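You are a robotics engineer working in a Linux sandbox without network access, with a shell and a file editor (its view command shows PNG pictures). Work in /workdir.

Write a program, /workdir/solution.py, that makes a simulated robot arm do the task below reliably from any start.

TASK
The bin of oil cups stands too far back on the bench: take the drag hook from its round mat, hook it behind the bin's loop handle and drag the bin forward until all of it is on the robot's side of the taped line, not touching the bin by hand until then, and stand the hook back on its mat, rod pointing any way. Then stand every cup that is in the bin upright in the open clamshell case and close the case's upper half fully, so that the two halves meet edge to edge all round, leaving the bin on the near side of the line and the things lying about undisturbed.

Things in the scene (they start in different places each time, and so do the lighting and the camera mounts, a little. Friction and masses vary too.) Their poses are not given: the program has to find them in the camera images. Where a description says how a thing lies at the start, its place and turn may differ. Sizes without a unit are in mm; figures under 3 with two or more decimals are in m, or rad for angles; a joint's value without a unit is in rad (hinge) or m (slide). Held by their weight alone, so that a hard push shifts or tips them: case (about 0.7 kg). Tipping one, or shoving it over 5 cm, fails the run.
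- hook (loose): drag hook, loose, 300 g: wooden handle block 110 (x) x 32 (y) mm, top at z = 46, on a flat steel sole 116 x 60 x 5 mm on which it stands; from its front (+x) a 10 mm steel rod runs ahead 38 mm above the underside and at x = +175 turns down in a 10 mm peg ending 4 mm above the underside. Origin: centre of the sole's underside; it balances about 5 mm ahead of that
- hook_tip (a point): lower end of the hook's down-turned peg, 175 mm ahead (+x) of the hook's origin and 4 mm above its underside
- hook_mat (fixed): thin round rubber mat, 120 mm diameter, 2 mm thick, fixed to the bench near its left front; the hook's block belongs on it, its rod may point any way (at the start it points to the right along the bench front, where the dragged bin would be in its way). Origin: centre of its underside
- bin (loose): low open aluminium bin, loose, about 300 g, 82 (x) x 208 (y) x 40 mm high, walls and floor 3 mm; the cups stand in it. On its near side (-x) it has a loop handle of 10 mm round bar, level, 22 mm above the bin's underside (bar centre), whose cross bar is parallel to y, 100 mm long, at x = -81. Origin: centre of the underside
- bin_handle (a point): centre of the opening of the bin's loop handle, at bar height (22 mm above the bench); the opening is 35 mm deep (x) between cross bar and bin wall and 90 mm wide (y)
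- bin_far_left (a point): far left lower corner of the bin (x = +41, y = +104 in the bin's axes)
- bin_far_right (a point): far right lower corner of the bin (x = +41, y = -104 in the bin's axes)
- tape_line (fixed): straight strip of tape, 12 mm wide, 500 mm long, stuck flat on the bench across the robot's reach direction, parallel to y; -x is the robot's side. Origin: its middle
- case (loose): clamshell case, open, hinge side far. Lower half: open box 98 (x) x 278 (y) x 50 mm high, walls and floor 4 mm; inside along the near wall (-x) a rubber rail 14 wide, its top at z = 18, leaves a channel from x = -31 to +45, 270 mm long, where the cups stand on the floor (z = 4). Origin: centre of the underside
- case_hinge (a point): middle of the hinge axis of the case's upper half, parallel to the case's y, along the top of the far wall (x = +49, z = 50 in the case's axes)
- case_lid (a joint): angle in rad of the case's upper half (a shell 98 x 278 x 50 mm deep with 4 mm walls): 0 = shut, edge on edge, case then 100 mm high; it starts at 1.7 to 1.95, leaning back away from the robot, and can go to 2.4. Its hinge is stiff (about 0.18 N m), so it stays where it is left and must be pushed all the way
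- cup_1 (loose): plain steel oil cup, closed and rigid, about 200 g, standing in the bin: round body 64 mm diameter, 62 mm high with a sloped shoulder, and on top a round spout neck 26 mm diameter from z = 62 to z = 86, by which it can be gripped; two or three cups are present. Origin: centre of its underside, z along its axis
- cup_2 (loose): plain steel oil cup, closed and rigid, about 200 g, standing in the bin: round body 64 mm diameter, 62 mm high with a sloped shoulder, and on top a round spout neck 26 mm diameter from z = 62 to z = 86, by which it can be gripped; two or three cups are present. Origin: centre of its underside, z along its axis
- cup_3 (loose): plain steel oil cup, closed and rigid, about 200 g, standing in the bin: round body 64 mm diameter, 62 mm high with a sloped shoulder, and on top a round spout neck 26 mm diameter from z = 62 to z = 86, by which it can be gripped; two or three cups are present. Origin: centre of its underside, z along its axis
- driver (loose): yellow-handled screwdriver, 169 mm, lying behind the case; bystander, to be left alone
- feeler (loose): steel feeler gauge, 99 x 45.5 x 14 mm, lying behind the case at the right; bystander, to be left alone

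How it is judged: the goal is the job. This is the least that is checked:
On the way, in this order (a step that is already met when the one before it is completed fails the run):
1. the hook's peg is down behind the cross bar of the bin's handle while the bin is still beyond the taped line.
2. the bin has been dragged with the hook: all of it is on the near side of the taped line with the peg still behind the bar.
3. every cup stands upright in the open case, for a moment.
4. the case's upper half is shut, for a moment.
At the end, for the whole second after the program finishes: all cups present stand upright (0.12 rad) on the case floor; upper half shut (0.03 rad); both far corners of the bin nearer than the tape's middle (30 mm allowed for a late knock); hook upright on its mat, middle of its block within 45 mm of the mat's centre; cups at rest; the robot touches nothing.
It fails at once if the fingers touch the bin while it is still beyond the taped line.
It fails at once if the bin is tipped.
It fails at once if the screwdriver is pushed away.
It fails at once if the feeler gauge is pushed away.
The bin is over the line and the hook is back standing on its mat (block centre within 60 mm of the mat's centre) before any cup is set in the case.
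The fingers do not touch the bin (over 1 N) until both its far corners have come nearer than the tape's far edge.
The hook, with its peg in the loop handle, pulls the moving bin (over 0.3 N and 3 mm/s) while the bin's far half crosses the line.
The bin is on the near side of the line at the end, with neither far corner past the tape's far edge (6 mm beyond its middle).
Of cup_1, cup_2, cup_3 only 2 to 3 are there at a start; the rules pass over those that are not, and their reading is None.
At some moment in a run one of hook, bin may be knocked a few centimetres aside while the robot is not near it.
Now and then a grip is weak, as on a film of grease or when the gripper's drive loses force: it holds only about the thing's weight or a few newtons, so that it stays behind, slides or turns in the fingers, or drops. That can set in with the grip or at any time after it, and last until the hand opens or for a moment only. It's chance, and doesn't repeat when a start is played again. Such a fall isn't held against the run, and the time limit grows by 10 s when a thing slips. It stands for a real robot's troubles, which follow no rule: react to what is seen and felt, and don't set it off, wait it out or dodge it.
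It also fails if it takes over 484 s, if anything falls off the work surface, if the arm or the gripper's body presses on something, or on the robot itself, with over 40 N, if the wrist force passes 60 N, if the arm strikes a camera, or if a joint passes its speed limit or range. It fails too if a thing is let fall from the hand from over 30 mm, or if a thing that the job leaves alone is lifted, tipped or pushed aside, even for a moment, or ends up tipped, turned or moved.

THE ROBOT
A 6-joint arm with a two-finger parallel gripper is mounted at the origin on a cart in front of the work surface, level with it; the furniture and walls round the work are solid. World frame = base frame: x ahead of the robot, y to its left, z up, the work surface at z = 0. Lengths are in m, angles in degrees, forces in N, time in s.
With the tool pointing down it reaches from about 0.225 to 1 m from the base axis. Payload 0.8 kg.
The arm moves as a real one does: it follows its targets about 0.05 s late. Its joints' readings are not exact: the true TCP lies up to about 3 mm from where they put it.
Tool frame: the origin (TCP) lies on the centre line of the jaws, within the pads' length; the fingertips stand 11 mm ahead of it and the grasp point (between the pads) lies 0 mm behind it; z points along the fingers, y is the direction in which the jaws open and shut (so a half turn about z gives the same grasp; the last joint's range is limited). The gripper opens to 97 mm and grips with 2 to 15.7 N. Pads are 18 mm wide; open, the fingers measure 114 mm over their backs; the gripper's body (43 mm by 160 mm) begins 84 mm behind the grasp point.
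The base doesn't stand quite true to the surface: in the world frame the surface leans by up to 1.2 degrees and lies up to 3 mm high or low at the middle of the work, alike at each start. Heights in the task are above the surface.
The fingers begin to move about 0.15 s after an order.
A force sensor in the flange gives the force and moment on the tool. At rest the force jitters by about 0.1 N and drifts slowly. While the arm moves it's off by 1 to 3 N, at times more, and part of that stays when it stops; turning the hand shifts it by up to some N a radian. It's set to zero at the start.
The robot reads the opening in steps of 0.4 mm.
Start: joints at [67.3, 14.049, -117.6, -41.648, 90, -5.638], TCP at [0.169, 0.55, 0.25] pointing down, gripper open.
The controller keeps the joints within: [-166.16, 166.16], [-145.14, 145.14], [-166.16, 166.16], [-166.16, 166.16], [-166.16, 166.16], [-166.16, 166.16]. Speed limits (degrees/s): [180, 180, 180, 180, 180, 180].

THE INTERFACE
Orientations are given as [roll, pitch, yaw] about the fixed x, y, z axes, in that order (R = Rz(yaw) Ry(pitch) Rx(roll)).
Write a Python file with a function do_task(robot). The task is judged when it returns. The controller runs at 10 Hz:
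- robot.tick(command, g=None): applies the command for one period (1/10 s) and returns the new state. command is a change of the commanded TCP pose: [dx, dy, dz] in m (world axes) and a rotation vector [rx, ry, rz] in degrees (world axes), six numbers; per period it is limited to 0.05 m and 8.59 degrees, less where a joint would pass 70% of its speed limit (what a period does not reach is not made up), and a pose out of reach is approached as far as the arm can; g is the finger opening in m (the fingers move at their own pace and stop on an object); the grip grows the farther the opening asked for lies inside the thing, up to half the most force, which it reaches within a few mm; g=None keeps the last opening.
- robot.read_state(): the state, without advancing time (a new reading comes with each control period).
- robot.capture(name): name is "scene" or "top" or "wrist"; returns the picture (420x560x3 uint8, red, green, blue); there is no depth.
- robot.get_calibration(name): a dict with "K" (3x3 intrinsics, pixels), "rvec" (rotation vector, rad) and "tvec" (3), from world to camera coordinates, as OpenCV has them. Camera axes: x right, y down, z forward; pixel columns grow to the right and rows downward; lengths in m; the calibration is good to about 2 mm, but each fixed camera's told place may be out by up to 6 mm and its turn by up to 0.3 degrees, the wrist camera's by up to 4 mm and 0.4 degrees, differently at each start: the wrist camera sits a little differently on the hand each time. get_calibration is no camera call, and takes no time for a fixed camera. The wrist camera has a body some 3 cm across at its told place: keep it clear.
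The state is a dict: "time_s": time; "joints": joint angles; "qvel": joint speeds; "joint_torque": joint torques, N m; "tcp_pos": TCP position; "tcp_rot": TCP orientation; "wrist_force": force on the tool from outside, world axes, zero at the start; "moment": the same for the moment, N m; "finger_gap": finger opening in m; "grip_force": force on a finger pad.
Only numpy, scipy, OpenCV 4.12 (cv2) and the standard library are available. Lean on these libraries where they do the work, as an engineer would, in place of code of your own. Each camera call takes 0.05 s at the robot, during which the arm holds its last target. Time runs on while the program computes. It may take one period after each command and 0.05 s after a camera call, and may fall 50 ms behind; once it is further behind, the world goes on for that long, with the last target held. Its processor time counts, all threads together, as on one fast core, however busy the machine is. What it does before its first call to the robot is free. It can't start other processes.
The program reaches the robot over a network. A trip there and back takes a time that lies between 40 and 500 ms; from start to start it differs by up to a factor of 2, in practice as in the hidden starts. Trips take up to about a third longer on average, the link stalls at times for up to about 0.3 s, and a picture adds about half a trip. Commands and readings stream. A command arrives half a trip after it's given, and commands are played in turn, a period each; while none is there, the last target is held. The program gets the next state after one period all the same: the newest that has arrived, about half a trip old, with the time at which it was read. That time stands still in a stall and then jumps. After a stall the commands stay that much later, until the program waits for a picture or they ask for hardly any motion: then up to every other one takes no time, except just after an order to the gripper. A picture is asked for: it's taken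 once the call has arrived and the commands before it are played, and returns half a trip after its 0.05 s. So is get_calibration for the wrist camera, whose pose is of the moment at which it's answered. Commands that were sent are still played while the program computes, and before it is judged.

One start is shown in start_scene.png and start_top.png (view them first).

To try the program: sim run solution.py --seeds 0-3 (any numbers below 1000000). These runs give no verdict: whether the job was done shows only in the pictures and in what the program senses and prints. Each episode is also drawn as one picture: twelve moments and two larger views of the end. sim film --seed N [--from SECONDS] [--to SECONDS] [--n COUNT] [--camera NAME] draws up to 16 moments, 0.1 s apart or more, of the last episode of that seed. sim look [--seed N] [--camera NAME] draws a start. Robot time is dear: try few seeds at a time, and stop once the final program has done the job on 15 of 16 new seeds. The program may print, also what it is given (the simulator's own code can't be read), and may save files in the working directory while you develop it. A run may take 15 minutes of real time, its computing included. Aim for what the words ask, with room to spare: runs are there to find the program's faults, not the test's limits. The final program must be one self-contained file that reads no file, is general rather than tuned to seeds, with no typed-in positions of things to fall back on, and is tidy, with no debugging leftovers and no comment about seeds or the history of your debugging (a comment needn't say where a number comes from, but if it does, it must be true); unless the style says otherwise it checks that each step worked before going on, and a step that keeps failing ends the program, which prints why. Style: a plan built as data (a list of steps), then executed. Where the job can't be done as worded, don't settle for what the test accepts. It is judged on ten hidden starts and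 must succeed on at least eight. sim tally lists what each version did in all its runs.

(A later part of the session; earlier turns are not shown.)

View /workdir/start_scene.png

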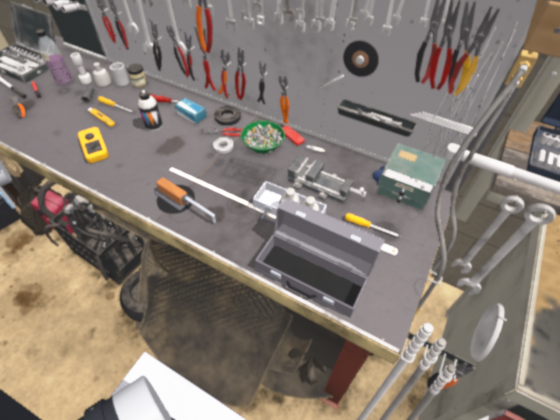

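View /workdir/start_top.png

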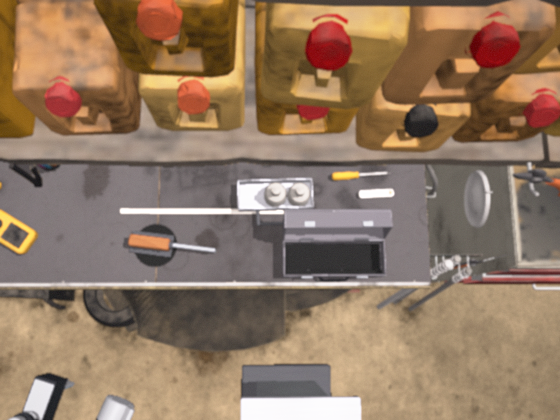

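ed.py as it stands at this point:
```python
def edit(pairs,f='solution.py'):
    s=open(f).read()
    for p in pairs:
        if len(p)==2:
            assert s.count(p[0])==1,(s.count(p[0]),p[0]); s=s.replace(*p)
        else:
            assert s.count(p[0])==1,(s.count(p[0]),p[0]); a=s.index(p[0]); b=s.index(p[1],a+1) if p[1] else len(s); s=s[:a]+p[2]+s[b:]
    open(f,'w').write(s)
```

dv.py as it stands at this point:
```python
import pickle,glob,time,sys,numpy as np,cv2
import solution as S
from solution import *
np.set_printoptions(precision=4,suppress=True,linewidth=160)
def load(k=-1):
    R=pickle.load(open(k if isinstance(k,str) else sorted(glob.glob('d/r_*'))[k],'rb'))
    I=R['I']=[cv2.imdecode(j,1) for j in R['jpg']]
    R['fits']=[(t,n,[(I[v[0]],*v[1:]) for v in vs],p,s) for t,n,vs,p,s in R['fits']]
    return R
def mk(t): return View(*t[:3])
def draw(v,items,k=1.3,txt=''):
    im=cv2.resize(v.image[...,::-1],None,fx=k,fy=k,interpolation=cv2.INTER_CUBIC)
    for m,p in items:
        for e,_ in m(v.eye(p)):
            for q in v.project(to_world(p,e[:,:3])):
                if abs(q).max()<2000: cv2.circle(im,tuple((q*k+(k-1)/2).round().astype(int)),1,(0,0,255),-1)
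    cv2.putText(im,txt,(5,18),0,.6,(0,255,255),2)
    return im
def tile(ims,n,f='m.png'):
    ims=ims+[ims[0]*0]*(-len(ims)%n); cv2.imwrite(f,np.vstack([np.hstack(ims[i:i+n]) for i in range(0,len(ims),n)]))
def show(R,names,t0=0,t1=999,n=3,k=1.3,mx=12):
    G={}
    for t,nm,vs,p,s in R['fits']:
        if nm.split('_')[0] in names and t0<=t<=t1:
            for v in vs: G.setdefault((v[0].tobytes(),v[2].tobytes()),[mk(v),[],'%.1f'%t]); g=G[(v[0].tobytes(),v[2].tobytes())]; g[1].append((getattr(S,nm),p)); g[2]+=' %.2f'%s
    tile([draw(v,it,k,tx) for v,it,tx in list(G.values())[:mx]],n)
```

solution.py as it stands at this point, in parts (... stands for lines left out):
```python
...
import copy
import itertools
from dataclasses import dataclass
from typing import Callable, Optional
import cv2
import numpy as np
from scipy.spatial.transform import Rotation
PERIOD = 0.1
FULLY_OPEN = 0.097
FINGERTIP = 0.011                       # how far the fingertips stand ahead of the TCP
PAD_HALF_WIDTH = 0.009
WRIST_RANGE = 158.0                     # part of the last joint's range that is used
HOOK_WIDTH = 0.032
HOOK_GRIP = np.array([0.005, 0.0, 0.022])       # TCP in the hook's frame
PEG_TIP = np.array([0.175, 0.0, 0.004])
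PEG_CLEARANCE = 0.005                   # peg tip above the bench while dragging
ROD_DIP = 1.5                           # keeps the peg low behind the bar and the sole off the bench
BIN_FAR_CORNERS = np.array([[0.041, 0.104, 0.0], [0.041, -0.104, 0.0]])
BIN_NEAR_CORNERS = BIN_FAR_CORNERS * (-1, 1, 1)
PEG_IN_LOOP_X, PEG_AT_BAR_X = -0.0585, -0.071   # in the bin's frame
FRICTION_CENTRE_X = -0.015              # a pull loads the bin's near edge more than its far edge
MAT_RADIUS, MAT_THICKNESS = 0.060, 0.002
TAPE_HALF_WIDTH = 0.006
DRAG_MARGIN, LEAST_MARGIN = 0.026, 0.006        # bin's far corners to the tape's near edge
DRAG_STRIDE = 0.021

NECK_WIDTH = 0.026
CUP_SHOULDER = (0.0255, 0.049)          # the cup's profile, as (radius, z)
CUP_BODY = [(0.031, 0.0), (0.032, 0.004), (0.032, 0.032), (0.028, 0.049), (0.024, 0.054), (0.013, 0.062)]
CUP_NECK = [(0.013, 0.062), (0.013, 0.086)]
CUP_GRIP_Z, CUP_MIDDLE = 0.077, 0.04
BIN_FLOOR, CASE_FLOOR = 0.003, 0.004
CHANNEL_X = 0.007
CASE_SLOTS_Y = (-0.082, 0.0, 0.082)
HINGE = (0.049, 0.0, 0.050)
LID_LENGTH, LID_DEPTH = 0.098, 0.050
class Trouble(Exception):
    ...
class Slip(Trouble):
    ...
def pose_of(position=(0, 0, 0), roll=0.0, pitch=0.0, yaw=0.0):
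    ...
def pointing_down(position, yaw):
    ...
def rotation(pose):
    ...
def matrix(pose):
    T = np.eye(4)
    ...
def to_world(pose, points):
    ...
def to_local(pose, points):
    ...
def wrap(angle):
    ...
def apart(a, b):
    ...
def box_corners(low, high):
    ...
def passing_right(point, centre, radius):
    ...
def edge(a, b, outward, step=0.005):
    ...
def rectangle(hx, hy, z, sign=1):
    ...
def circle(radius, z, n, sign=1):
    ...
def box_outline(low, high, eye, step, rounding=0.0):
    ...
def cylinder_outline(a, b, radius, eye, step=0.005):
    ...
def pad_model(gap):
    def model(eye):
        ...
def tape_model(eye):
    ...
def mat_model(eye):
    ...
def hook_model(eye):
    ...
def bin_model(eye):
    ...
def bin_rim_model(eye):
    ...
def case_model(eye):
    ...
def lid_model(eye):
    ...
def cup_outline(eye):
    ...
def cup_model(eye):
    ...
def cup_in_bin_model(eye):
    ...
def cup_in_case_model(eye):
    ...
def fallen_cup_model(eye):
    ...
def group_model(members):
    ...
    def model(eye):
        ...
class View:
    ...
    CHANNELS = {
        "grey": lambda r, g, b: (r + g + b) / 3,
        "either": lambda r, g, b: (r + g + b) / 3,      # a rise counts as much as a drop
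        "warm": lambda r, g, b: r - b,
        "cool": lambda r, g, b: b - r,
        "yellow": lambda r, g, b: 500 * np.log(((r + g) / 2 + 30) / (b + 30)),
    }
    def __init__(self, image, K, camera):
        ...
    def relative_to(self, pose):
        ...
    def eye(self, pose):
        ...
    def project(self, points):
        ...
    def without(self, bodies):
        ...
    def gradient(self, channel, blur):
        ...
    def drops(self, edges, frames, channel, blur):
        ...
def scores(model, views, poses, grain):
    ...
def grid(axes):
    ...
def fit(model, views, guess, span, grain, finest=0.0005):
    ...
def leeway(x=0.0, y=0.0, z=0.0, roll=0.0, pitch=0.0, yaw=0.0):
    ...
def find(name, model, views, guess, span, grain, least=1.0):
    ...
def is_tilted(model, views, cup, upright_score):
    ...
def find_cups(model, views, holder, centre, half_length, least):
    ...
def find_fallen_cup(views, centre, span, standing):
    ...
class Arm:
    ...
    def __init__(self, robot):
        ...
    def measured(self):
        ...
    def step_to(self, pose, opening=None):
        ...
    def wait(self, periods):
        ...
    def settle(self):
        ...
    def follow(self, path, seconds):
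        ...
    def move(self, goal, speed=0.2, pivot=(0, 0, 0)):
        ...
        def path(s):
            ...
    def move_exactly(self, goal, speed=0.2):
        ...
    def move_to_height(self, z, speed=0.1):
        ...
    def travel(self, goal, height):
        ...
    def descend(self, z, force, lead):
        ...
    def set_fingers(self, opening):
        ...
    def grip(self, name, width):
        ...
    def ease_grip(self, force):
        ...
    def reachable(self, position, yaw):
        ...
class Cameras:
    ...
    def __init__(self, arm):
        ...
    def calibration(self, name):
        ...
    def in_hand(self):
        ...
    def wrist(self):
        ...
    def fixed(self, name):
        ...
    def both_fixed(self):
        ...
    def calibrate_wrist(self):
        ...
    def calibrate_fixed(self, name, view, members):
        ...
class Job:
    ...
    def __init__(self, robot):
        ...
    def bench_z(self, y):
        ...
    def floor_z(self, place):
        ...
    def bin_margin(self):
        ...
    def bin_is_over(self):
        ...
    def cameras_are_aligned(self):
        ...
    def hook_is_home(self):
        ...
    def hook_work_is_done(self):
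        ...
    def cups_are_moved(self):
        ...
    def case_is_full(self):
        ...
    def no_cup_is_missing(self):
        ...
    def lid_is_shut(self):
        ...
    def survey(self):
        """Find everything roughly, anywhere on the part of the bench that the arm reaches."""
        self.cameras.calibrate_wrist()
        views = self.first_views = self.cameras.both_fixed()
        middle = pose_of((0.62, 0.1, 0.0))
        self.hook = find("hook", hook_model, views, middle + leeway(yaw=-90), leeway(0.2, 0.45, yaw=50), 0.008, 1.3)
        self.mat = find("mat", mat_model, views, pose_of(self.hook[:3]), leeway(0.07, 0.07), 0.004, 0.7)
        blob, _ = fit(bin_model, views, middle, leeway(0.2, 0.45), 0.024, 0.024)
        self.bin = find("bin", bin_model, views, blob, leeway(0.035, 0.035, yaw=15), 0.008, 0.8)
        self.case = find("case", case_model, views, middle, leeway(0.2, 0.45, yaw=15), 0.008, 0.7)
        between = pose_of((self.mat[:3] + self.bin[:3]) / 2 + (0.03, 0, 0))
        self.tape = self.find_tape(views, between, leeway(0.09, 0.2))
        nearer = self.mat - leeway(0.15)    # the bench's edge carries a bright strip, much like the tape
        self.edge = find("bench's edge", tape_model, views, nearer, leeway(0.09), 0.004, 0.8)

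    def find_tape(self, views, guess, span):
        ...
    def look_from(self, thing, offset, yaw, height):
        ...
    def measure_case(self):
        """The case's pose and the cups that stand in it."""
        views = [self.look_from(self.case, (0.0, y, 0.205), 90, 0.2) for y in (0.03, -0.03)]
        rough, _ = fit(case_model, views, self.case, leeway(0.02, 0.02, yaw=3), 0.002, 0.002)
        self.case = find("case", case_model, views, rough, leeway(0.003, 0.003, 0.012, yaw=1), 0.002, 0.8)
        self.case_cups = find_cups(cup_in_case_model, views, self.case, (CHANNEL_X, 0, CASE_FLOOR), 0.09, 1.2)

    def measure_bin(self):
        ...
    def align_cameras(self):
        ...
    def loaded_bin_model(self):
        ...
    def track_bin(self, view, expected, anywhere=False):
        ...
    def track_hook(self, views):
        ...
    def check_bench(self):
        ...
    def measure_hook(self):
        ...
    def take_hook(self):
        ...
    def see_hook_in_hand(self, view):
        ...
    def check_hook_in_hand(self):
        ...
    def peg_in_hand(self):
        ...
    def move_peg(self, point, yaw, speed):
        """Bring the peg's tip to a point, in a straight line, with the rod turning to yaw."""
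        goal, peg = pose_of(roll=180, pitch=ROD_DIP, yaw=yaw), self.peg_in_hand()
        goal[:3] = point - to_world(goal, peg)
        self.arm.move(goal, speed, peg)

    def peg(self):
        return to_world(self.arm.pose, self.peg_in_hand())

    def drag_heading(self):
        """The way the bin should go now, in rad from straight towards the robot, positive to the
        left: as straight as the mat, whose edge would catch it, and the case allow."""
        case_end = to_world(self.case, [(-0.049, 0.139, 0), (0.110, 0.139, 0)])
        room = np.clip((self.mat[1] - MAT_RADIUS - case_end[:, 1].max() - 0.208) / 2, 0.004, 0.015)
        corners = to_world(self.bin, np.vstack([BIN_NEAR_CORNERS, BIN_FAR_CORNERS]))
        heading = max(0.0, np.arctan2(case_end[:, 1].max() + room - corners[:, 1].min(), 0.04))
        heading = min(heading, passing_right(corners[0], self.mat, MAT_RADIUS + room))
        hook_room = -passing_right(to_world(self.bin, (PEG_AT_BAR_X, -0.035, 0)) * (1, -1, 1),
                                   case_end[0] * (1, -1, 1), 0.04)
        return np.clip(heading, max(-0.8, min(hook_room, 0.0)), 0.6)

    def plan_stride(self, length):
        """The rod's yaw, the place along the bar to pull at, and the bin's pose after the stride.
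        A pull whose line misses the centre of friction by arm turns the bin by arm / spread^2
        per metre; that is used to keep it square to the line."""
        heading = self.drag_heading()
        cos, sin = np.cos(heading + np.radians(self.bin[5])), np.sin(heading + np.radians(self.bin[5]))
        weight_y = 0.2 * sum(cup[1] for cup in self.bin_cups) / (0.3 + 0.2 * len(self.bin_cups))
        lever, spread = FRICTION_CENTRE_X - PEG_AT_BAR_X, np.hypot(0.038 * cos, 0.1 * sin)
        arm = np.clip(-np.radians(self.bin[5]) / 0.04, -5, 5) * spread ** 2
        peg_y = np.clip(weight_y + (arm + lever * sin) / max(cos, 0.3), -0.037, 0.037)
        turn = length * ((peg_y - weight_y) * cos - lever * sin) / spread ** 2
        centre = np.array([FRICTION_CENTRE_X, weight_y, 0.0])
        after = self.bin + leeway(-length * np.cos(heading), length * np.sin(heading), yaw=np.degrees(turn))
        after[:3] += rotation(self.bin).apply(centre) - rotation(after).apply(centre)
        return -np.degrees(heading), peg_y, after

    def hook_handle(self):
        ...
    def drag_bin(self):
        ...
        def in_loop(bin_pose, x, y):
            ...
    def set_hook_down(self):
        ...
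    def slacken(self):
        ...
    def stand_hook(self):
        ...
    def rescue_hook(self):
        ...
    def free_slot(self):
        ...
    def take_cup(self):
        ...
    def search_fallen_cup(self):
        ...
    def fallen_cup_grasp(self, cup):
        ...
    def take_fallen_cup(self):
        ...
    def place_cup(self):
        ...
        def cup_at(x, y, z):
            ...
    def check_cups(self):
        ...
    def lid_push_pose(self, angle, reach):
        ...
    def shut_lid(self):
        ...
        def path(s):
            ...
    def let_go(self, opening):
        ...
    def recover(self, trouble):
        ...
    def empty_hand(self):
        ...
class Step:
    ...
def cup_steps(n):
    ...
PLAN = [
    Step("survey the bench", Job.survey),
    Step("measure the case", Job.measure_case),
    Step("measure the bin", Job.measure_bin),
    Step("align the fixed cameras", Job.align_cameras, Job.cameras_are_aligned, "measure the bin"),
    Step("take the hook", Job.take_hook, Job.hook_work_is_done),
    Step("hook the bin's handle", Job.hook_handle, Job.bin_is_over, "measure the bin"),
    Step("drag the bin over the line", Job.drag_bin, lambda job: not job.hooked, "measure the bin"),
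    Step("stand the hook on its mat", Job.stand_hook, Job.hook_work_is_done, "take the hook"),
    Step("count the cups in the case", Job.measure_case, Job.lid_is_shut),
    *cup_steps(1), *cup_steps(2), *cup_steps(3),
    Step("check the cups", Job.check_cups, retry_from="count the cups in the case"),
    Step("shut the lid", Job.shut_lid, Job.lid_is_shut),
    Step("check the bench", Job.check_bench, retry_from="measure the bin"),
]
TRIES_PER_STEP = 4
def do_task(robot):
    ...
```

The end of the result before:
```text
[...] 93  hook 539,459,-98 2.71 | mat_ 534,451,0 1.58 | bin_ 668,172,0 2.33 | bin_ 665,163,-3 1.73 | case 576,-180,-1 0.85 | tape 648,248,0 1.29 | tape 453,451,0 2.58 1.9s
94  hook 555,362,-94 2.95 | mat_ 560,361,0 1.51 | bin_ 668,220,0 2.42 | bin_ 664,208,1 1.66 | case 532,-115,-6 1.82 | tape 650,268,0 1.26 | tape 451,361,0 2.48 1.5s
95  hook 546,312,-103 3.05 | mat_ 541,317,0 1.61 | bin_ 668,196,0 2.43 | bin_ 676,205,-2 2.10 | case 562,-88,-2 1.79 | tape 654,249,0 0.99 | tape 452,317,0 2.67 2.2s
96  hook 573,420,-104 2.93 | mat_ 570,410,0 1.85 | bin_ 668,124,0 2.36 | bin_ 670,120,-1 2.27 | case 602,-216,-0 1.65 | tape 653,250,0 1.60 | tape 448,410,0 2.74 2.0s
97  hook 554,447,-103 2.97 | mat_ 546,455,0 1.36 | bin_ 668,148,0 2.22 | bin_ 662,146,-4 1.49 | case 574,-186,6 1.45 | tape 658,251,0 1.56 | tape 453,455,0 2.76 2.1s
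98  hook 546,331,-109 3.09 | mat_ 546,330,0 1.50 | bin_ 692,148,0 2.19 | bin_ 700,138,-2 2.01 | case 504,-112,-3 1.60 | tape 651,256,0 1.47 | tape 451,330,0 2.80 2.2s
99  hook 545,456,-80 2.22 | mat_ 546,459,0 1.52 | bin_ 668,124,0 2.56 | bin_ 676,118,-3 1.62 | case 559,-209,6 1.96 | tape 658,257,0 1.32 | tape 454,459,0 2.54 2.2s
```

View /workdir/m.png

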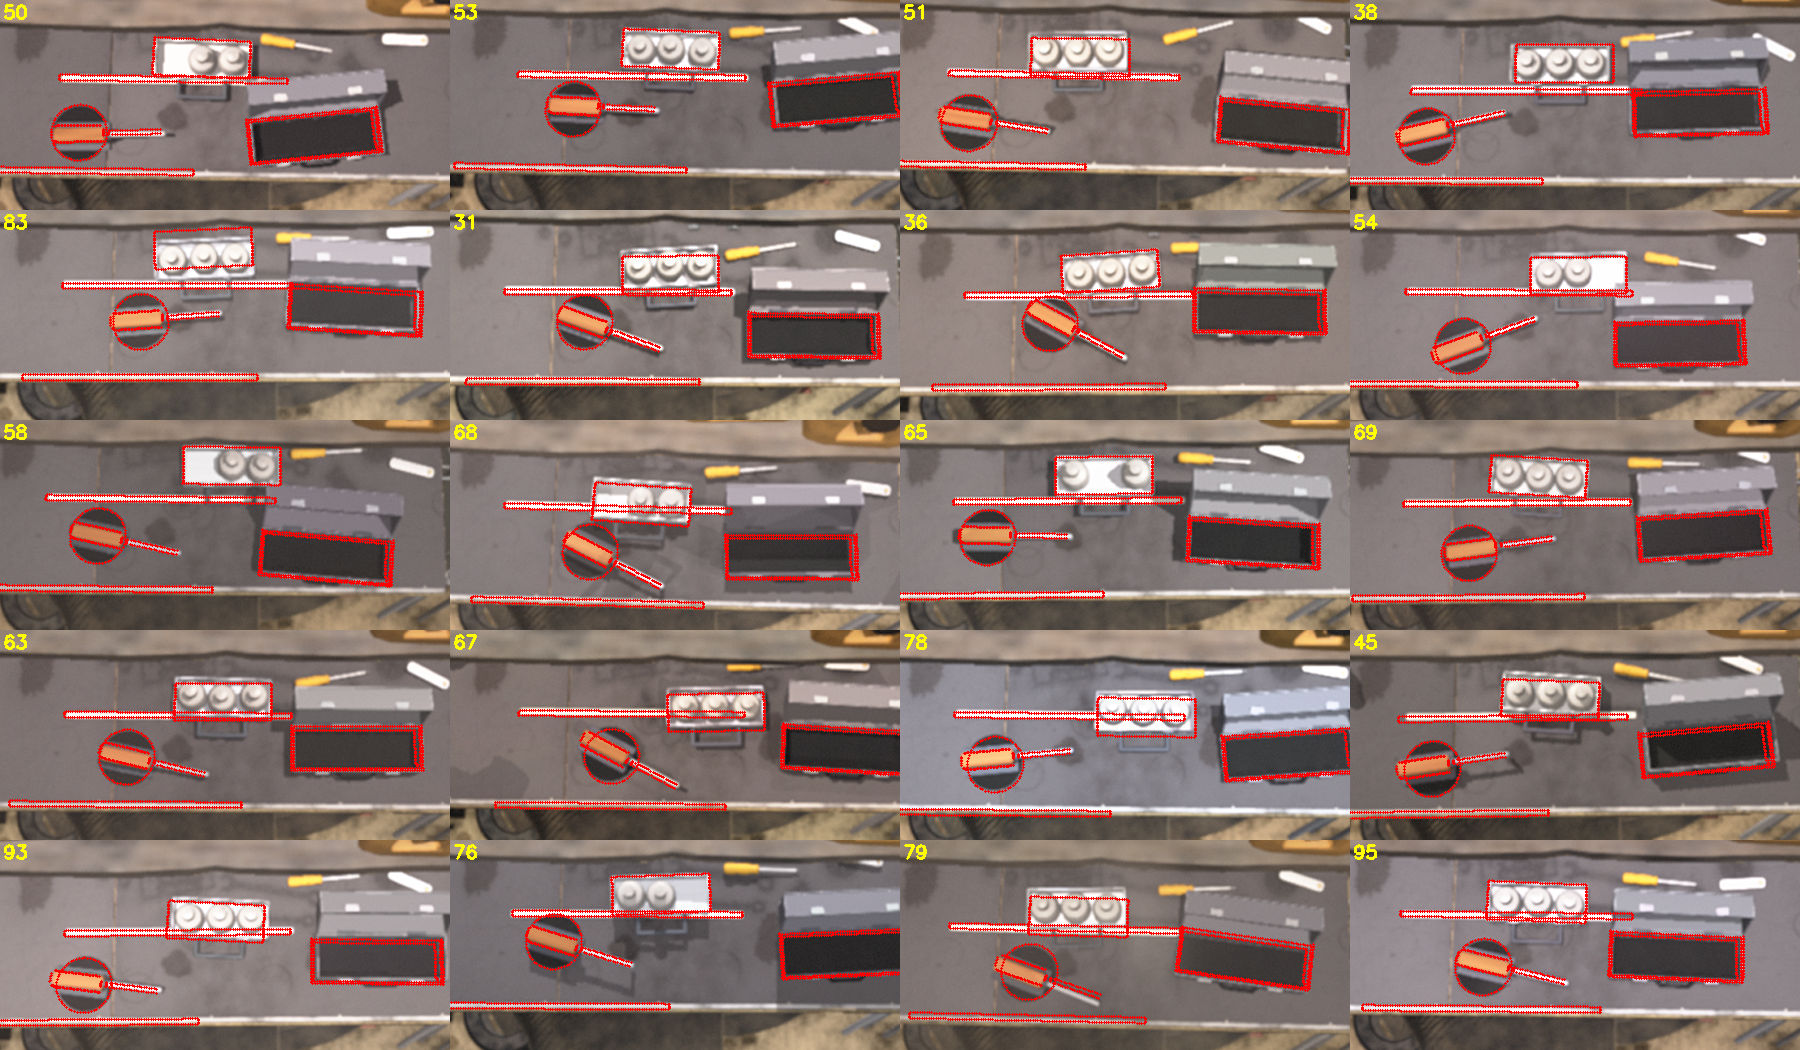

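```bash
cd /workdir && python3 - <<'E'
from ed import edit
edit([
('leeway(0.2, 0.45, yaw=50), 0.008, 1.3)','leeway(0.2, 0.45, yaw=50), 0.008)'),
('leeway(0.2, 0.45, yaw=15), 0.008, 0.7)','leeway(0.2, 0.45, yaw=15), 0.008, 0.6)'),
('leeway(0.09), 0.004, 0.8)','leeway(0.09), 0.004, 0.6)'),
('''        heading = max(0.0, np.arctan2(case_end[:, 1].max() + room - corners[:, 1].min(), 0.04))
        heading = min(heading, passing_right(corners[0], self.mat, MAT_RADIUS + room))
''','''        short_of_lid = corners[1, 0] - case_end[1, 0]
        within = 0.04 if short_of_lid < -0.015 else np.clip(short_of_lid / 2, 0.012, 0.04)
        heading = max(0.0, np.arctan2(case_end[:, 1].max() + room - corners[:, 1].min(), within))
        if corners[0, 1] + DRAG_STRIDE * np.sin(heading) > self.mat[1] - MAT_RADIUS - room:
            heading = min(heading, passing_right(corners[0], self.mat, MAT_RADIUS + room))
'''),
('min(hook_room, 0.0)), 0.6)','min(hook_room, 0.0)), 1.2)'),
('''        goal, peg = pose_of(roll=180, pitch=ROD_DIP, yaw=yaw), self.peg_in_hand()
''','''        dip = ROD_DIP * (1 + abs(np.sin(np.radians(yaw))))      # sideways, the bench may rise under the block
        goal, peg = pose_of(roll=180, pitch=dip, yaw=yaw), self.peg_in_hand()
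'''),
('''        views = [self.look_from(self.case, (0.0, y, 0.205), 90, 0.2) for y in (0.03, -0.03)]
        rough, _ = fit(case_model, views, self.case, leeway(0.02, 0.02, yaw=3), 0.002, 0.002)
''','''        views = [self.look_from(self.case, (0.0, y, 0.205), 90, 0.2) for y in (0.03, -0.03)]
        rough, score = fit(case_model, views, self.case, leeway(0.02, 0.02, yaw=3), 0.002, 0.002)
        if score < 1.3:
            rough, _ = fit(case_model, views, self.case, leeway(0.06, 0.06, yaw=30), 0.004, 0.002)
'''),
])
E
cat > qs.py <<'E'
from dv import *
import re, v_prev
L=[(26,.7086,.1168,-2.6,.522,-.091,2.6,.5805,.391,.654)]
for l in open('sv.txt'):
    g=lambda n,i=0:[float(x) for x in re.findall(n+r' (-?\d+),(-?\d+),(-?\d+)',l)[i]]
    b,c,m,t=g('bin_',1),g('case'),g('mat_'),g('tape'); L.append((int(l.split()[0]),b[0]/1e3,b[1]/1e3,b[2],c[0]/1e3,c[1]/1e3,c[2],m[0]/1e3,m[1]/1e3,t[0]/1e3))
per=rectangle(.041,.104,0)[:,:3]; per=np.vstack([per,BIN_FAR_CORNERS,BIN_NEAR_CORNERS])
def run(M,lay,cups,bias):
    j=M.Job.__new__(M.Job); s,bx,by,bw,cx,cy,cw,mx,my,tx=lay
    j.bin=pose_of((bx,by,0),yaw=bw);j.case=pose_of((cx,cy,0),yaw=cw);j.mat=pose_of((mx,my,0));j.tape=pose_of((tx,0,0));j.bin_cups=[pose_of((0,y,0)) for y in cups]
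    wc=wm=9;H=[];my_=0
    for n in range(16):
        tg=DRAG_MARGIN-j.bin_margin()
        if tg<.004:break
        ln=min(DRAG_STRIDE,tg+.002); yaw,py,after=j.plan_stride(ln); H.append(int(-yaw))
        after[5]+=bias*ln/.021; j.bin=after; my_=max(my_,abs(after[5]))
        P=to_world(j.bin,per); q=to_local(j.case,P)
        wc=min(wc,np.maximum(np.maximum(q[:,1]-.139,q[:,0]-.1),-.049-q[:,0]).min()); wm=min(wm,np.hypot(*(P[:,:2]-j.mat[:2]).T).min()-.06)
    return wc*1e3,wm*1e3,my_,H
for lay in L:
    o=[]
    for M in (v_prev,S):
        R=[run(M,lay,c,b) for c in ((-.066,0,.066),(0,.066),(-.066,0)) for b in (0,-1.5,1.5)]
        o.append((min(r[0] for r in R),min(r[1] for r in R),max(r[2] for r in R),R[0][3]))
    if min(o[0][:2]+o[1][:2])<6: print(lay[0],*['case %.0f mat %.0f yaw %.0f %s  |'%x for x in o])
E
python3 qs.py
```

```text
26 case -5 mat 46 yaw 17 [34, 34, 34, 26, 14, 6, 2]  | case 10 mat 37 yaw 25 [68, 68, 64, 32, 0, 0, 0, 0]  |
36 case 25 mat -3 yaw 13 [-45, -40, -21, -8, 0, 0]  | case 25 mat -3 yaw 13 [-45, -40, -21, -8, 0, 0]  |
40 case 76 mat -13 yaw 7 [-45, -26, -6, 0, 0]  | case 76 mat -13 yaw 7 [-45, -26, -6, 0, 0]  |
50 case 6 mat 66 yaw 10 [29, 23, 12, 5, 2, 1]  | case 13 mat 58 yaw 17 [67, 49, 0, 0, 0, 0, 0]  |
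54 case -17 mat 37 yaw 9 [29, 29, 29, 18, 9, 4]  | case -8 mat 35 yaw 12 [68, 35, 21, 9, 3, 0]  |
58 case -5 mat 54 yaw 16 [34, 34, 34, 31, 17, 8, 4, 1]  | case 11 mat 45 yaw 23 [68, 68, 66, 43, 0, 0, 0, 0, 0]  |
60 case -1 mat 1 yaw 5 [-19, -20, -20, -15, 6]  | case -1 mat 1 yaw 5 [-19, -20, -20, -15, 6]  |
66 case 56 mat -5 yaw 12 [-45, -45, -38, -18, -3]  | case 56 mat -5 yaw 12 [-45, -45, -38, -18, -3]  |
68 case 22 mat -19 yaw 12 [-45, -45, -32, -12, 0]  | case 22 mat -19 yaw 12 [-45, -45, -32, -12, 0]  |
79 case 37 mat -20 yaw 14 [-45, -45, -45, -18, -3, 0]  | case 37 mat -20 yaw 14 [-45, -45, -45, -18, -3, 0]  |
88 case 58 mat -14 yaw 18 [-45, -45, -45, -45, -26, -13, 0]  | case 58 mat -14 yaw 18 [-45, -45, -45, -45, -26, -13, 0]  |
95 case -9 mat -8 yaw 14 [-36, -38, -37, -36, -21, 10]  | case -9 mat -8 yaw 14 [-36, -38, -37, -36, -21, 10]  |
```

```bash
cd /workdir && python3 - <<'E'
from ed import edit
edit([
('    def drag_heading(self):','    def plan_stride(','''    def drag_heading(self):
        """The way the peg should go now, in rad from straight towards the robot, positive to the
        left: as straight as the mat, whose edge would catch the bin, and the case allow."""
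        case_front, lid_back = to_world(self.case, [(-0.049, 0.139, 0), (0.110, 0.139, 0)])
        right_bound, left_bound = max(case_front[1], lid_back[1]), self.mat[1] - MAT_RADIUS
        room = np.clip((left_bound - right_bound - 0.208) / 2, 0.004, 0.015)
        near_left, near_right, _, far_right = to_world(self.bin, np.vstack([BIN_NEAR_CORNERS, BIN_FAR_CORNERS]))
        short_of_lid = near_right[0] - lid_back[0]
        within = 0.04 if short_of_lid < -0.02 else np.clip(short_of_lid, 0.012, 0.04)
        heading = max(0.0, np.arctan2(right_bound + room - min(near_right[1], far_right[1]), within))
        if near_left[1] + DRAG_STRIDE * np.sin(heading) > left_bound - room:
            heading = min(heading, passing_right(near_left, self.mat, MAT_RADIUS + room))
        # Pulled far aside, the bin turns, so that its leading corner goes less aside than the peg.
        heading += 0.9 * np.sign(heading) * max(0.0, abs(heading) - 0.55)
        mirror = (1, -1, 1)
        hook_room = -passing_right(to_world(self.bin, (PEG_AT_BAR_X, -0.035, 0)) * mirror, case_front * mirror, 0.04)
        return np.clip(heading, np.clip(hook_room, -MOST_ASIDE, 0.0), MOST_ASIDE)

'''),
('DRAG_STRIDE = 0.021\n','DRAG_STRIDE = 0.021\nMOST_ASIDE = 1.2                        # rad that a pull may be from straight towards the robot\n'),
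])
E
python3 qs.py
```

```text
26 case -5 mat 46 yaw 17 [34, 34, 34, 26, 14, 6, 2]  | case 10 mat 35 yaw 25 [68, 68, 68, 31, 0, 0, 0, 0]  |
36 case 25 mat -3 yaw 13 [-45, -40, -21, -8, 0, 0]  | case 24 mat -2 yaw 13 [-49, -46, -19, -8, 0, 0, 0]  |
40 case 76 mat -13 yaw 7 [-45, -26, -6, 0, 0]  | case 72 mat -8 yaw 8 [-61, -26, -9, 0, 0, 0]  |
50 case 6 mat 66 yaw 10 [29, 23, 12, 5, 2, 1]  | case 13 mat 56 yaw 17 [66, 65, 0, 0, 0, 0, 0]  |
54 case -17 mat 37 yaw 9 [29, 29, 29, 18, 9, 4]  | case -8 mat 35 yaw 13 [68, 68, 17, 3, 0, 0, 0]  |
58 case -5 mat 54 yaw 16 [34, 34, 34, 31, 17, 8, 4, 1]  | case 11 mat 41 yaw 23 [68, 68, 68, 52, 0, 0, 0, 0, 0]  |
60 case -1 mat 1 yaw 5 [-19, -20, -20, -15, 6]  | case -1 mat 1 yaw 5 [-19, -20, -20, -15, 6]  |
64 case 79 mat 7 yaw 15 [-36, -37, -40, -32, -4, -4, 0, 0]  | case 79 mat 5 yaw 16 [-41, -40, -36, -23, -12, 0, 0, 0]  |
66 case 56 mat -5 yaw 12 [-45, -45, -38, -18, -3]  | case 53 mat -1 yaw 13 [-51, -50, -41, -17, -4]  |
68 case 22 mat -19 yaw 12 [-45, -45, -32, -12, 0]  | case 20 mat -19 yaw 12 [-47, -45, -32, -12, 0]  |
79 case 37 mat -20 yaw 14 [-45, -45, -45, -18, -3, 0]  | case 24 mat -9 yaw 15 [-63, -61, -51, -18, -9, 0]  |
88 case 58 mat -14 yaw 18 [-45, -45, -45, -45, -26, -13, 0]  | case 58 mat 5 yaw 20 [-64, -63, -61, -54, -6, -18, -8, 0]  |
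95 case -9 mat -8 yaw 14 [-36, -38, -37, -36, -21, 10]  | case -9 mat -7 yaw 13 [-38, -37, -36, -36, -21, 11]  |
```

```bash
cd /workdir && cat solution.py harness.txt > dbg.py; sim run dbg.py --seeds 26,54,68,79,95,58,60,40 > a.txt 2>&1;  grep -E "^seed.*ran|peaks|trouble|Giv|Done|END|pkl|Trace|Error|fallen cup" a.txt; grep -E "^seed.*ran|stride|case_model" a.txt | cut -c1-170 | awk '/^seed/{n=0;print} /stride/{print} /case_model/{n++; if(n==3||n==5)print}'
```

```text
seed 26: ran (272.84 s, 8.28 s of it while the program computed)
  peaks (forces smoothed over 0.04 s; joint_speed as a share of its limit): {'wrist_N': 20.7, 'joint_speed': 0.53}
      86.1 s    trouble: the hook is off its mat
     106.8 s    trouble: the hook slipped 15 mm in the fingers
    Done: bin over the line, hook on its mat, cups in the shut case.
    END margin 0.031 hook-mat 0.002 bin [ 0.5615  0.1833 -0.0015 -7.5043] case [ 0.5215 -0.0905 -0.006   2.5849] cups [array([ 0.007, -0.083]), array([0.008, 0.08 ]), array([ 0.006 , -0.0025])]
    d/r_1799222732271.pkl
seed 54: ran (249.53 s, 6.02 s of it while the program computed)
  peaks (forces smoothed over 0.04 s; joint_speed as a share of its limit): {'wrist_N': 19.5, 'joint_speed': 0.52}
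      83.6 s    trouble: the hook is off its mat
     105.5 s    trouble: the hook slipped 15 mm in the fingers
    Done: bin over the line, hook on its mat, cups in the shut case.
    END margin 0.025 hook-mat 0.002 bin [0.5799 0.1812 0.     0.8315] case [ 0.5385 -0.0865 -0.006   0.9232] cups [array([0.0055, 0.    ]), array([ 0.006, -0.081])]
    d/r_1799222745936.pkl
seed 68: ran (191.31 s, 5.17 s of it while the program computed)
  peaks (forces smoothed over 0.04 s; joint_speed as a share of its limit): {'wrist_N': 18.28, 'joint_speed': 0.52}
    Done: bin over the line, hook on its mat, cups in the shut case.
    END margin 0.028 hook-mat 0.005 bin [ 0.5813  0.1453 -0.001  -0.7105] case [ 0.5635 -0.1165 -0.006   2.031 ] cups [array([0.0075, 0.    ]), array([ 0.007, -0.082])]
    d/r_1799222657557.pkl
seed 79: ran (213.42 s, 6.18 s of it while the program computed)
  peaks (forces smoothed over 0.04 s; joint_speed as a share of its limit): {'wrist_N': 10.24, 'joint_speed': 0.53}
    Done: bin over the line, hook on its mat, cups in the shut case.
    END margin 0.023 hook-mat 0.004 bin [ 0.5729  0.1657 -0.001   3.4099] case [ 0.5835 -0.126  -0.0065 -6.8315] cups [array([ 0.007, -0.083]), array([ 0.007, -0.002]), array([0.007 , 0.0815])]
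    d/r_1799222680354.pkl
seed 95: ran (231.46 s, 8.87 s of it while the program computed)
  peaks (forces smoothed over 0.04 s; joint_speed as a share of its limit): {'wrist_N': 13.58, 'joint_speed': 0.53}
      72.4 s    trouble: the hook is off its mat
    Done: bin over the line, hook on its mat, cups in the shut case.
    END margin 0.025 hook-mat 0.002 bin [ 0.5763  0.1663 -0.001   3.3405] case [ 0.5635 -0.0835 -0.005   0.1846] cups [array([0.007 , 0.0805]), array([ 0.0065, -0.002 ]), array([ 0.008 , -0.0825])]
    d/r_1799222907182.pkl
seed 58: ran (176.95 s, 5.31 s of it while the program computed)
  peaks (forces smoothed over 0.04 s; joint_speed as a share of its limit): {'wrist_N': 14.87, 'joint_speed': 0.52}
    Done: bin over the line, hook on its mat, cups in the shut case.
    END margin 0.026 hook-mat 0.003 bin [  0.554    0.1633  -0.001  -12.1601] case [ 0.524  -0.0975 -0.005  -3.8774] cups [array([0.007, 0.   ]), array([ 0.0075, -0.0825])]
    d/r_1799222850523.pkl
seed 60: ran (116.88 s, 10.63 s of it while the program computed)
  peaks (forces smoothed over 0.04 s; joint_speed as a share of its limit): {'wrist_N': 14.89, 'joint_speed': 0.55}
      59.8 s    trouble: the thing slipped out of the fingers
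      69.9 s    trouble: the hook is off its mat
      89.4 s    trouble: cannot make out the hook (score 1.13)
     100.9 s    trouble: cannot make out the hook (score 1.27)
     106.8 s    trouble: cannot make out the hook (score 1.25)
     112.8 s    trouble: cannot make out the hook (score 1.23)
    Giving up: 'take the hook' keeps failing: cannot make out the hook (score 1.23)
    END margin 0.039 hook-mat 0.060 bin [ 0.5634  0.1553 -0.0005 -3.2662] case [ 0.5765 -0.104  -0.006   6.6469] cups []
    d/r_1799222870398.pkl
seed 40: ran (178.81 s, 5.23 s of it while the program computed)
  peaks (forces smoothed over 0.04 s; joint_speed as a share of its limit): {'wrist_N': 12.92, 'joint_speed': 0.53}
    Done: bin over the line, hook on its mat, cups in the shut case.
    END margin 0.030 hook-mat 0.004 bin [ 0.5831  0.1697 -0.001   0.7981] case [ 0.5895 -0.169  -0.007  -7.0162] cups [array([ 0.007, -0.001]), array([ 0.007, -0.083])]
    d/r_1799222914290.pkl
seed 26: ran (272.84 s, 8.28 s of it while the program computed)
            case_model [ 0.5215 -0.091  -0.0055  0.      0.      2.4003] 2.20 (0.0s)
            cup_in_case_model [ 0.001 -0.048  0.004  0.     0.     0.   ] 0.02 (0.0s)
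            stride bin [ 0.7085  0.1167 -2.6051] peg [-0.1746  0.0902] hand [-0.0045  0.025   0.1622] F [-0.2 -0.1  0.4] -> yaw -69 b 0.037 after [ 0.7008  0.135  -7.6708
            stride bin [ 0.7085  0.1167 -2.6051] peg [-0.058   0.0272] hand [-0.0045  0.025   0.1622] F [-0.2 -0.2 -3. ] -> yaw -69 b 0.037 after [ 0.7008  0.135  -7.6708
            stride bin [ 0.7023  0.13   -9.1145] peg [-0.0739  0.0395] hand [-0.004   0.0245  0.1622] F [ 1.8 -4.3 -4. ] -> yaw -69 b 0.037 after [  0.6944   0.1484 -13.6
            stride bin [  0.6924   0.1469 -15.1102] peg [-0.0721  0.0411] hand [-0.0045  0.025  -0.4865] F [ 2.1 -4.9 -2.6] -> yaw -69 b 0.037 after [  0.6845   0.1655 -1
            stride bin [  0.684    0.164  -19.5659] peg [-0.0736  0.0411] hand [-0.0045  0.0255 -0.    ] F [ 0.7 -3.9 -3.2] -> yaw -69 b 0.037 after [  0.6761   0.1827 -2
            stride bin [  0.6746   0.1827 -23.485 ] peg [-0.0725  0.0411] hand [-0.0045  0.0255 -0.    ] F [ 1.1 -4.6 -2.9] -> yaw -0 b -0.009 after [  0.6541   0.1842 -1
            stride bin [  0.6561   0.1842 -21.078 ] peg [-0.074  -0.0151] hand [-0.005   0.0255  0.1621] F [-0.3 -0.1 -3.2] -> yaw -0 b -0.008 after [  0.6356   0.1857 -1
            stride bin [  0.6366   0.1857 -18.1899] peg [-0.075 -0.012] hand [-0.0055  0.026  -0.    ] F [ 0.3  0.3 -4.1] -> yaw -0 b -0.007 after [  0.616    0.1872 -12.
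            stride bin [  0.615    0.1852 -15.0611] peg [-0.074  -0.0131] hand [-0.0055  0.0265 -0.1622] F [ 4.7 -1.  -2.6] -> yaw -0 b -0.005 after [ 0.5943  0.1868 -9.0
            stride bin [  0.5958   0.1853 -12.1729] peg [-0.0748 -0.008 ] hand [-0.005   0.0255 -0.    ] F [ 0.1 -0.2 -3.6] -> yaw -0 b -0.003 after [ 0.5751  0.1868 -6.1
            stride bin [ 0.5741  0.1838 -8.5629] peg [-0.074 -0.007] hand [-0.005   0.0255 -0.3243] F [ 4.4  0.8 -2.1] -> yaw -0 b -0.002 after [ 0.5633  0.1844 -6.2381]
seed 54: ran (249.53 s, 6.02 s of it while the program computed)
            case_model [ 0.5385 -0.086  -0.006   0.      0.      0.9232] 1.92 (0.1s)
            cup_in_case_model [ 0.001 -0.058  0.004  0.     0.     0.   ] 0.08 (0.0s)
            stride bin [0.6931 0.1288 1.454 ] peg [-0.1036  0.0935] hand [-0.006   0.0285  0.1621] F [1.6 9.3 3.1] -> yaw -69 b 0.037 after [ 0.6835  0.1468 -4.7431]
            stride bin [0.6931 0.1288 1.454 ] peg [-0.0585  0.027 ] hand [-0.006   0.0285  0.1621] F [-1.2  7.6 -2.2] -> yaw -69 b 0.037 after [ 0.6835  0.1468 -4.7431]
            stride bin [ 0.687   0.1423 -4.9854] peg [-0.0746  0.0411] hand [-0.006   0.0285 -0.    ] F [-0.8  7.9 -2.7] -> yaw -69 b 0.037 after [  0.6772   0.1605 -11.0
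            stride bin [  0.6757   0.1595 -12.5198] peg [-0.0738  0.0415] hand [-0.0065  0.029  -0.3243] F [ 1.1  4.7 -3. ] -> yaw -27 b 0.037 after [  0.6578   0.1696 -1
            stride bin [  0.6583   0.1701 -11.3583] peg [-0.0756  0.0343] hand [-0.007   0.0295 -0.    ] F [-2.1  5.8 -2.8] -> yaw -14 b 0.028 after [ 0.64    0.1763 -5.3
            stride bin [ 0.639   0.1763 -8.0609] peg [-0.0758  0.0251] hand [-0.007   0.03   -0.1622] F [-2.3  4.7 -2.6] -> yaw -3 b 0.019 after [ 0.6195  0.1784 -3.8289]
            stride bin [ 0.619   0.1789 -5.283 ] peg [-0.0757  0.0167] hand [-0.007   0.0305 -0.1622] F [-2.3  4.4 -3.4] -> yaw -0 b 0.017 after [ 0.599   0.1796 -2.5094]
            stride bin [ 0.597   0.1821 -5.9021] peg [-0.0733  0.0105] hand [-0.006   0.03   -0.3243] F [-0.1  4.2 -3. ] -> yaw -0 b 0.017 after [ 0.5771  0.1828 -2.8035]
seed 68: ran (191.31 s, 5.17 s of it while the program computed)
            case_model [ 0.5635 -0.1165 -0.006   0.      0.      2.031 ] 1.91 (0.1s)
            cup_in_case_model [ 0.001 -0.05   0.004  0.     0.     0.   ] -0.08 (0.0s)
            stride bin [ 0.6686  0.2061 -2.0599] peg [-0.1813 -0.058 ] hand [-0.0045  0.024  -0.1622] F [-1.9  1.1 -0.6] -> yaw 47 b -0.037 after [0.6523 0.1922 3.8218]
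            stride bin [ 0.6686  0.2061 -2.0599] peg [-0.0577 -0.0276] hand [-0.0045  0.024   0.1622] F [-0.2 -0.8 -2.3] -> yaw 47 b -0.037 after [0.6523 0.1922 3.8218]
            stride bin [ 0.6563  0.1932 -0.4858] peg [-0.0727 -0.0426] hand [-0.0045  0.0245 -0.1622] F [ 0.7  0.2 -3.1] -> yaw 47 b -0.037 after [0.6399 0.1794 5.3279]
            stride bin [0.6434 0.1714 0.0631] peg [-0.0717 -0.0414] hand [-0.0045  0.0245 -0.    ] F [ 3.   3.7 -3.6] -> yaw 44 b -0.037 after [0.6262 0.1582 5.7428]
            stride bin [0.6282 0.1567 3.8283] peg [-0.0725 -0.0418] hand [-0.0045  0.025  -0.1622] F [-1.4  1.  -4.1] -> yaw 19 b -0.037 after [0.6088 0.1496 2.6082]
            stride bin [0.6118 0.1496 1.1723] peg [-0.0747 -0.0383] hand [-0.0045  0.0245 -0.3243] F [ 0.2 -1.5 -2.4] -> yaw 8 b -0.027 after [0.5912 0.1465 0.5569]
            stride bin [0.5907 0.146  0.3176] peg [-0.0746 -0.0265] hand [-0.005   0.025  -0.4865] F [ 0.  -1.9 -3.2] -> yaw -0 b -0.019 after [0.5822 0.146  0.2497]
seed 79: ran (213.42 s, 6.18 s of it while the program computed)
            case_model [ 0.5835 -0.126  -0.0055  0.      0.     -6.6469] 1.88 (0.1s)
            cup_in_case_model [ 0.001 -0.046  0.004  0.     0.     0.   ] 0.05 (0.0s)
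            stride bin [0.6905 0.2296 2.0599] peg [-0.206  -0.0458] hand [-0.003   0.0245  0.3243] F [-5.4 -1.5 -0.6] -> yaw 56 b -0.037 after [0.6787 0.2133 6.0177]
            stride bin [0.6905 0.2296 2.0599] peg [-0.0582 -0.0266] hand [-0.003   0.024   0.3243] F [ 0.5 -1.4 -1.9] -> yaw 56 b -0.037 after [0.6787 0.2133 6.0177]
            stride bin [0.6787 0.2183 4.8242] peg [-0.0706 -0.0435] hand [-0.003   0.025   0.3243] F [ 0.3  0.1 -2.5] -> yaw 56 b -0.037 after [0.6668 0.2018 8.4605]
            stride bin [0.6648 0.2018 8.6992] peg [-0.0692 -0.0435] hand [-0.003   0.025   0.3243] F [ 4.   2.2 -2.9] -> yaw 55 b -0.037 after [ 0.6526  0.1855 11.6373]
            stride bin [ 0.6516  0.186  11.3985] peg [-0.0696 -0.0441] hand [-0.0025  0.025   0.3243] F [ 1.5  1.7 -4. ] -> yaw 43 b -0.037 after [ 0.6363  0.1714 10.6549
            stride bin [ 0.6348  0.1734 12.0872] peg [-0.0709 -0.0375] hand [-0.0025  0.026   0.3243] F [ 0.5 -1.8 -3.3] -> yaw 18 b -0.013 after [0.615  0.1654 6.0712]
            stride bin [0.615  0.1694 8.9358] peg [-0.0726 -0.014 ] hand [-0.003   0.026   0.4865] F [ 0.3 -2.7 -3. ] -> yaw 5 b -0.002 after [0.5942 0.1662 4.2445]
            stride bin [0.5942 0.1682 8.064 ] peg [-0.0733  0.0021] hand [-0.0035  0.027   0.1621] F [ 0.2 -3.8 -2.5] -> yaw -0 b 0.003 after [0.5733 0.1671 3.8304]
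seed 95: ran (231.46 s, 8.87 s of it while the program computed)
            case_model [ 0.565  -0.0805 -0.0055  0.      0.     -1.6617] 1.78 (0.1s)
            cup_in_case_model [ 0.001 -0.066  0.004  0.     0.     0.   ] 0.02 (0.0s)
            stride bin [ 0.6766  0.2151 -0.9693] peg [-0.168  -0.0683] hand [-0.004   0.024  -0.1621] F [ 0.3 -4.2 -2.5] -> yaw 39 b -0.037 after [0.6603 0.2024 1.1578]
            stride bin [ 0.6766  0.2151 -0.9693] peg [-0.0582 -0.0274] hand [-0.004   0.0275  0.    ] F [ 1.5 -1.1 -2.6] -> yaw 39 b -0.037 after [0.6603 0.2024 1.1578]
            stride bin [ 0.6633  0.2064 -0.9776] peg [-0.0725 -0.0437] hand [-0.004  0.028  0.   ] F [ 6.1  2.8 -4. ] -> yaw 40 b -0.037 after [0.6472 0.1934 1.3065]
            stride bin [0.6462 0.1934 1.0693] peg [-0.0716 -0.0436] hand [-0.004   0.028  -0.1621] F [ 4.2  2.9 -3. ] -> yaw 39 b -0.037 after [0.6299 0.1806 2.7001]
            stride bin [0.6309 0.1811 2.7001] peg [-0.0726 -0.0434] hand [-0.0035  0.0275 -0.3243] F [ 5.   3.  -3.5] -> yaw 38 b -0.037 after [0.6143 0.1684 3.5007]
            stride bin [0.6143 0.1684 3.0262] peg [-0.0715 -0.0441] hand [-0.003   0.027  -0.1621] F [ 4.8  2.3 -3.4] -> yaw 26 b -0.029 after [0.5955 0.1588 1.4374]
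            stride bin [0.5965 0.1668 7.3692] peg [-0.0753 -0.0297] hand [-0.0025  0.0265  0.1621] F [ 5.4  1.5 -2.6] -> yaw 1 b -0.000 after [0.5756 0.1653 3.5004]
seed 58: ran (176.95 s, 5.31 s of it while the program computed)
            case_model [ 0.524  -0.0975 -0.005   0.      0.     -3.8774] 1.62 (0.1s)
            cup_in_case_model [ 0.003 -0.07   0.004  0.     0.     0.   ] 0.02 (0.0s)
            stride bin [0.7171 0.1056 0.3635] peg [-0.1894  0.1105] hand [-0.005   0.0235  0.    ] F [-4.6 11.9 -2.6] -> yaw -69 b 0.037 after [ 0.7109  0.124  -3.9914]
            stride bin [0.7171 0.1056 0.3635] peg [-0.058   0.0272] hand [-0.005   0.0235  0.3243] F [-7.2  9.7 -2.3] -> yaw -69 b 0.037 after [ 0.7109  0.124  -3.9914]
            stride bin [ 0.7109  0.1185 -6.1568] peg [-0.0714  0.04  ] hand [-0.0045  0.0235 -0.1622] F [-5.1  5.9 -2.4] -> yaw -69 b 0.037 after [ 0.7044  0.137  -9.6561
            stride bin [  0.7024   0.134  -11.5809] peg [-0.0713  0.0409] hand [-0.0045  0.0235 -0.1622] F [-5.8  6.2 -2.8] -> yaw -69 b 0.037 after [  0.6955   0.1527 -1
            stride bin [  0.694    0.1497 -16.887 ] peg [-0.0722  0.0412] hand [-0.0045  0.0235 -0.3243] F [-4.9  5.3 -2.4] -> yaw -69 b 0.037 after [  0.6868   0.1687 -1
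            stride bin [  0.6848   0.1672 -21.1933] peg [-0.0727  0.0399] hand [-0.0045  0.0235 -0.3243] F [-4.8  4.9 -2.7] -> yaw -6 b -0.024 after [  0.6624   0.1715 -1
            stride bin [  0.6644   0.168  -20.2298] peg [-0.074  -0.0274] hand [-0.005   0.025  -0.4865] F [-2.2  3.9 -4.1] -> yaw -5 b -0.024 after [  0.6421   0.1718 -1
            stride bin [  0.6416   0.1673 -18.304 ] peg [-0.0729 -0.0277] hand [-0.005   0.025  -0.6486] F [-1.4  3.6 -2.4] -> yaw -5 b -0.022 after [  0.6191   0.1713 -1
            stride bin [  0.6211   0.1653 -16.8593] peg [-0.073  -0.0286] hand [-0.004   0.0245 -0.4865] F [-3.3  3.9 -2.6] -> yaw -8 b -0.020 after [  0.5987   0.1703 -1
            stride bin [  0.6007   0.1653 -16.1365] peg [-0.0743 -0.0216] hand [-0.004   0.025  -0.6486] F [-2.4  3.7 -2.8] -> yaw -8 b -0.019 after [  0.5783   0.1701 -1
            stride bin [  0.5773   0.1651 -13.7294] peg [-0.0736 -0.0207] hand [-0.0045  0.025  -0.8108] F [-2.8  3.9 -2.1] -> yaw -7 b -0.018 after [ 0.5548  0.1697 -7.7
seed 60: ran (116.88 s, 10.63 s of it while the program computed)
            case_model [ 0.576  -0.104  -0.006   0.      0.      6.6469] 2.14 (0.1s)
            cup_in_case_model [ 0.001 -0.058  0.004  0.     0.     0.   ] 0.06 (0.0s)
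            stride bin [ 0.6919  0.1805 -2.0599] peg [-0.178  -0.0264] hand [-0.0045  0.026   0.    ] F [-6.7  5.6 -3.7] -> yaw 18 b -0.019 after [ 0.6719  0.1742 -0.9784
            stride bin [ 0.6919  0.1805 -2.0599] peg [-0.0588 -0.0182] hand [-0.0045  0.0265 -0.1622] F [-3.9 -1.3 -3.8] -> yaw 18 b -0.019 after [ 0.6719  0.1742 -0.9784
            stride bin [ 0.6774  0.1767 -1.9254] peg [-0.0748 -0.0226] hand [-0.0035  0.026   0.1622] F [ 3.6  1.2 -4.6] -> yaw 19 b -0.020 after [ 0.6576  0.1701 -0.9146
            stride bin [ 0.6581  0.1711 -0.6778] peg [-0.0756 -0.0228] hand [-0.0035  0.026  -0.    ] F [ 3.1  1.2 -3.1] -> yaw 21 b -0.022 after [ 0.6384  0.1637 -0.322 
            stride bin [0.6379 0.1642 0.625 ] peg [-0.0754 -0.0221] hand [-0.0035  0.0265 -0.    ] F [ 3.6  0.7 -4.8] -> yaw 29 b -0.032 after [0.6196 0.154  0.2969]
            stride bin [0.6236 0.1575 0.7704] peg [-0.0788 -0.0354] hand [-0.003   0.0255  0.3244] F [ 3.3  3.5 -4.6] -> yaw 5 b -0.006 after [0.6027 0.1554 0.3659]
            stride bin [0.6057 0.1559 0.6027] peg [-0.082 -0.005] hand [-0.003  0.026 -0.   ] F [ 3.3 -1.5 -3.8] -> yaw -0 b -0.000 after [0.5847 0.1559 0.2863]
            stride bin [ 0.5867  0.1554 -0.8974] peg [-0.0809 -0.0061] hand [-0.003  0.026 -0.   ] F [ 3.6 -2.6 -3.2] -> yaw -1 b 0.000 after [ 0.5786  0.1556 -0.7171]
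seed 40: ran (178.81 s, 5.23 s of it while the program computed)
            case_model [ 0.5885 -0.1675 -0.005   0.      0.     -5.9083] 2.15 (0.1s)
            cup_in_case_model [ 0.001 -0.054  0.004  0.     0.     0.   ] 0.06 (0.0s)
            stride bin [ 0.707   0.2043 -3.2716] peg [-0.2166 -0.0303] hand [-0.0045  0.024  -0.1621] F [ 0.1 -0.9 -2.9] -> yaw 57 b -0.037 after [0.6956 0.1878 1.3856]
            stride bin [ 0.707   0.2043 -3.2716] peg [-0.0585 -0.027 ] hand [-0.0045  0.024  -0.1621] F [ 0.4 -0.7 -2.4] -> yaw 57 b -0.037 after [0.6956 0.1878 1.3856]
            stride bin [0.6976 0.1933 1.3856] peg [-0.0731 -0.0425] hand [-0.0045  0.024  -0.1621] F [ 2.2  2.6 -3.8] -> yaw 56 b -0.037 after [0.6858 0.177  5.5241]
            stride bin [0.6843 0.178  6.7245] peg [-0.0723 -0.0424] hand [-0.0045  0.024  -0.    ] F [ 3.1  3.4 -2.5] -> yaw 26 b -0.028 after [0.6655 0.1678 3.1941]
            stride bin [0.6655 0.1708 5.3548] peg [-0.0731 -0.0278] hand [-0.004   0.0245 -0.    ] F [ 0.5  0.1 -3.4] -> yaw 11 b -0.009 after [0.645  0.1661 2.5435]
            stride bin [0.645  0.1686 4.224 ] peg [-0.0741 -0.0087] hand [-0.0045  0.0245 -0.3243] F [ 4.1  0.1 -3.6] -> yaw -0 b 0.001 after [0.624  0.1681 2.0064]
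            stride bin [0.6245 0.1686 3.2068] peg [-0.0751  0.0026] hand [-0.005   0.025  -0.4864] F [ 5.6 -0.8 -4.6] -> yaw -0 b 0.001 after [0.6036 0.1681 1.5232]
            stride bin [0.6016 0.1691 2.4835] peg [-0.0731  0.0027] hand [-0.005   0.025  -0.4864] F [ 4.3 -0.3 -2.7] -> yaw -0 b 0.000 after [0.5823 0.1688 1.2865]
```

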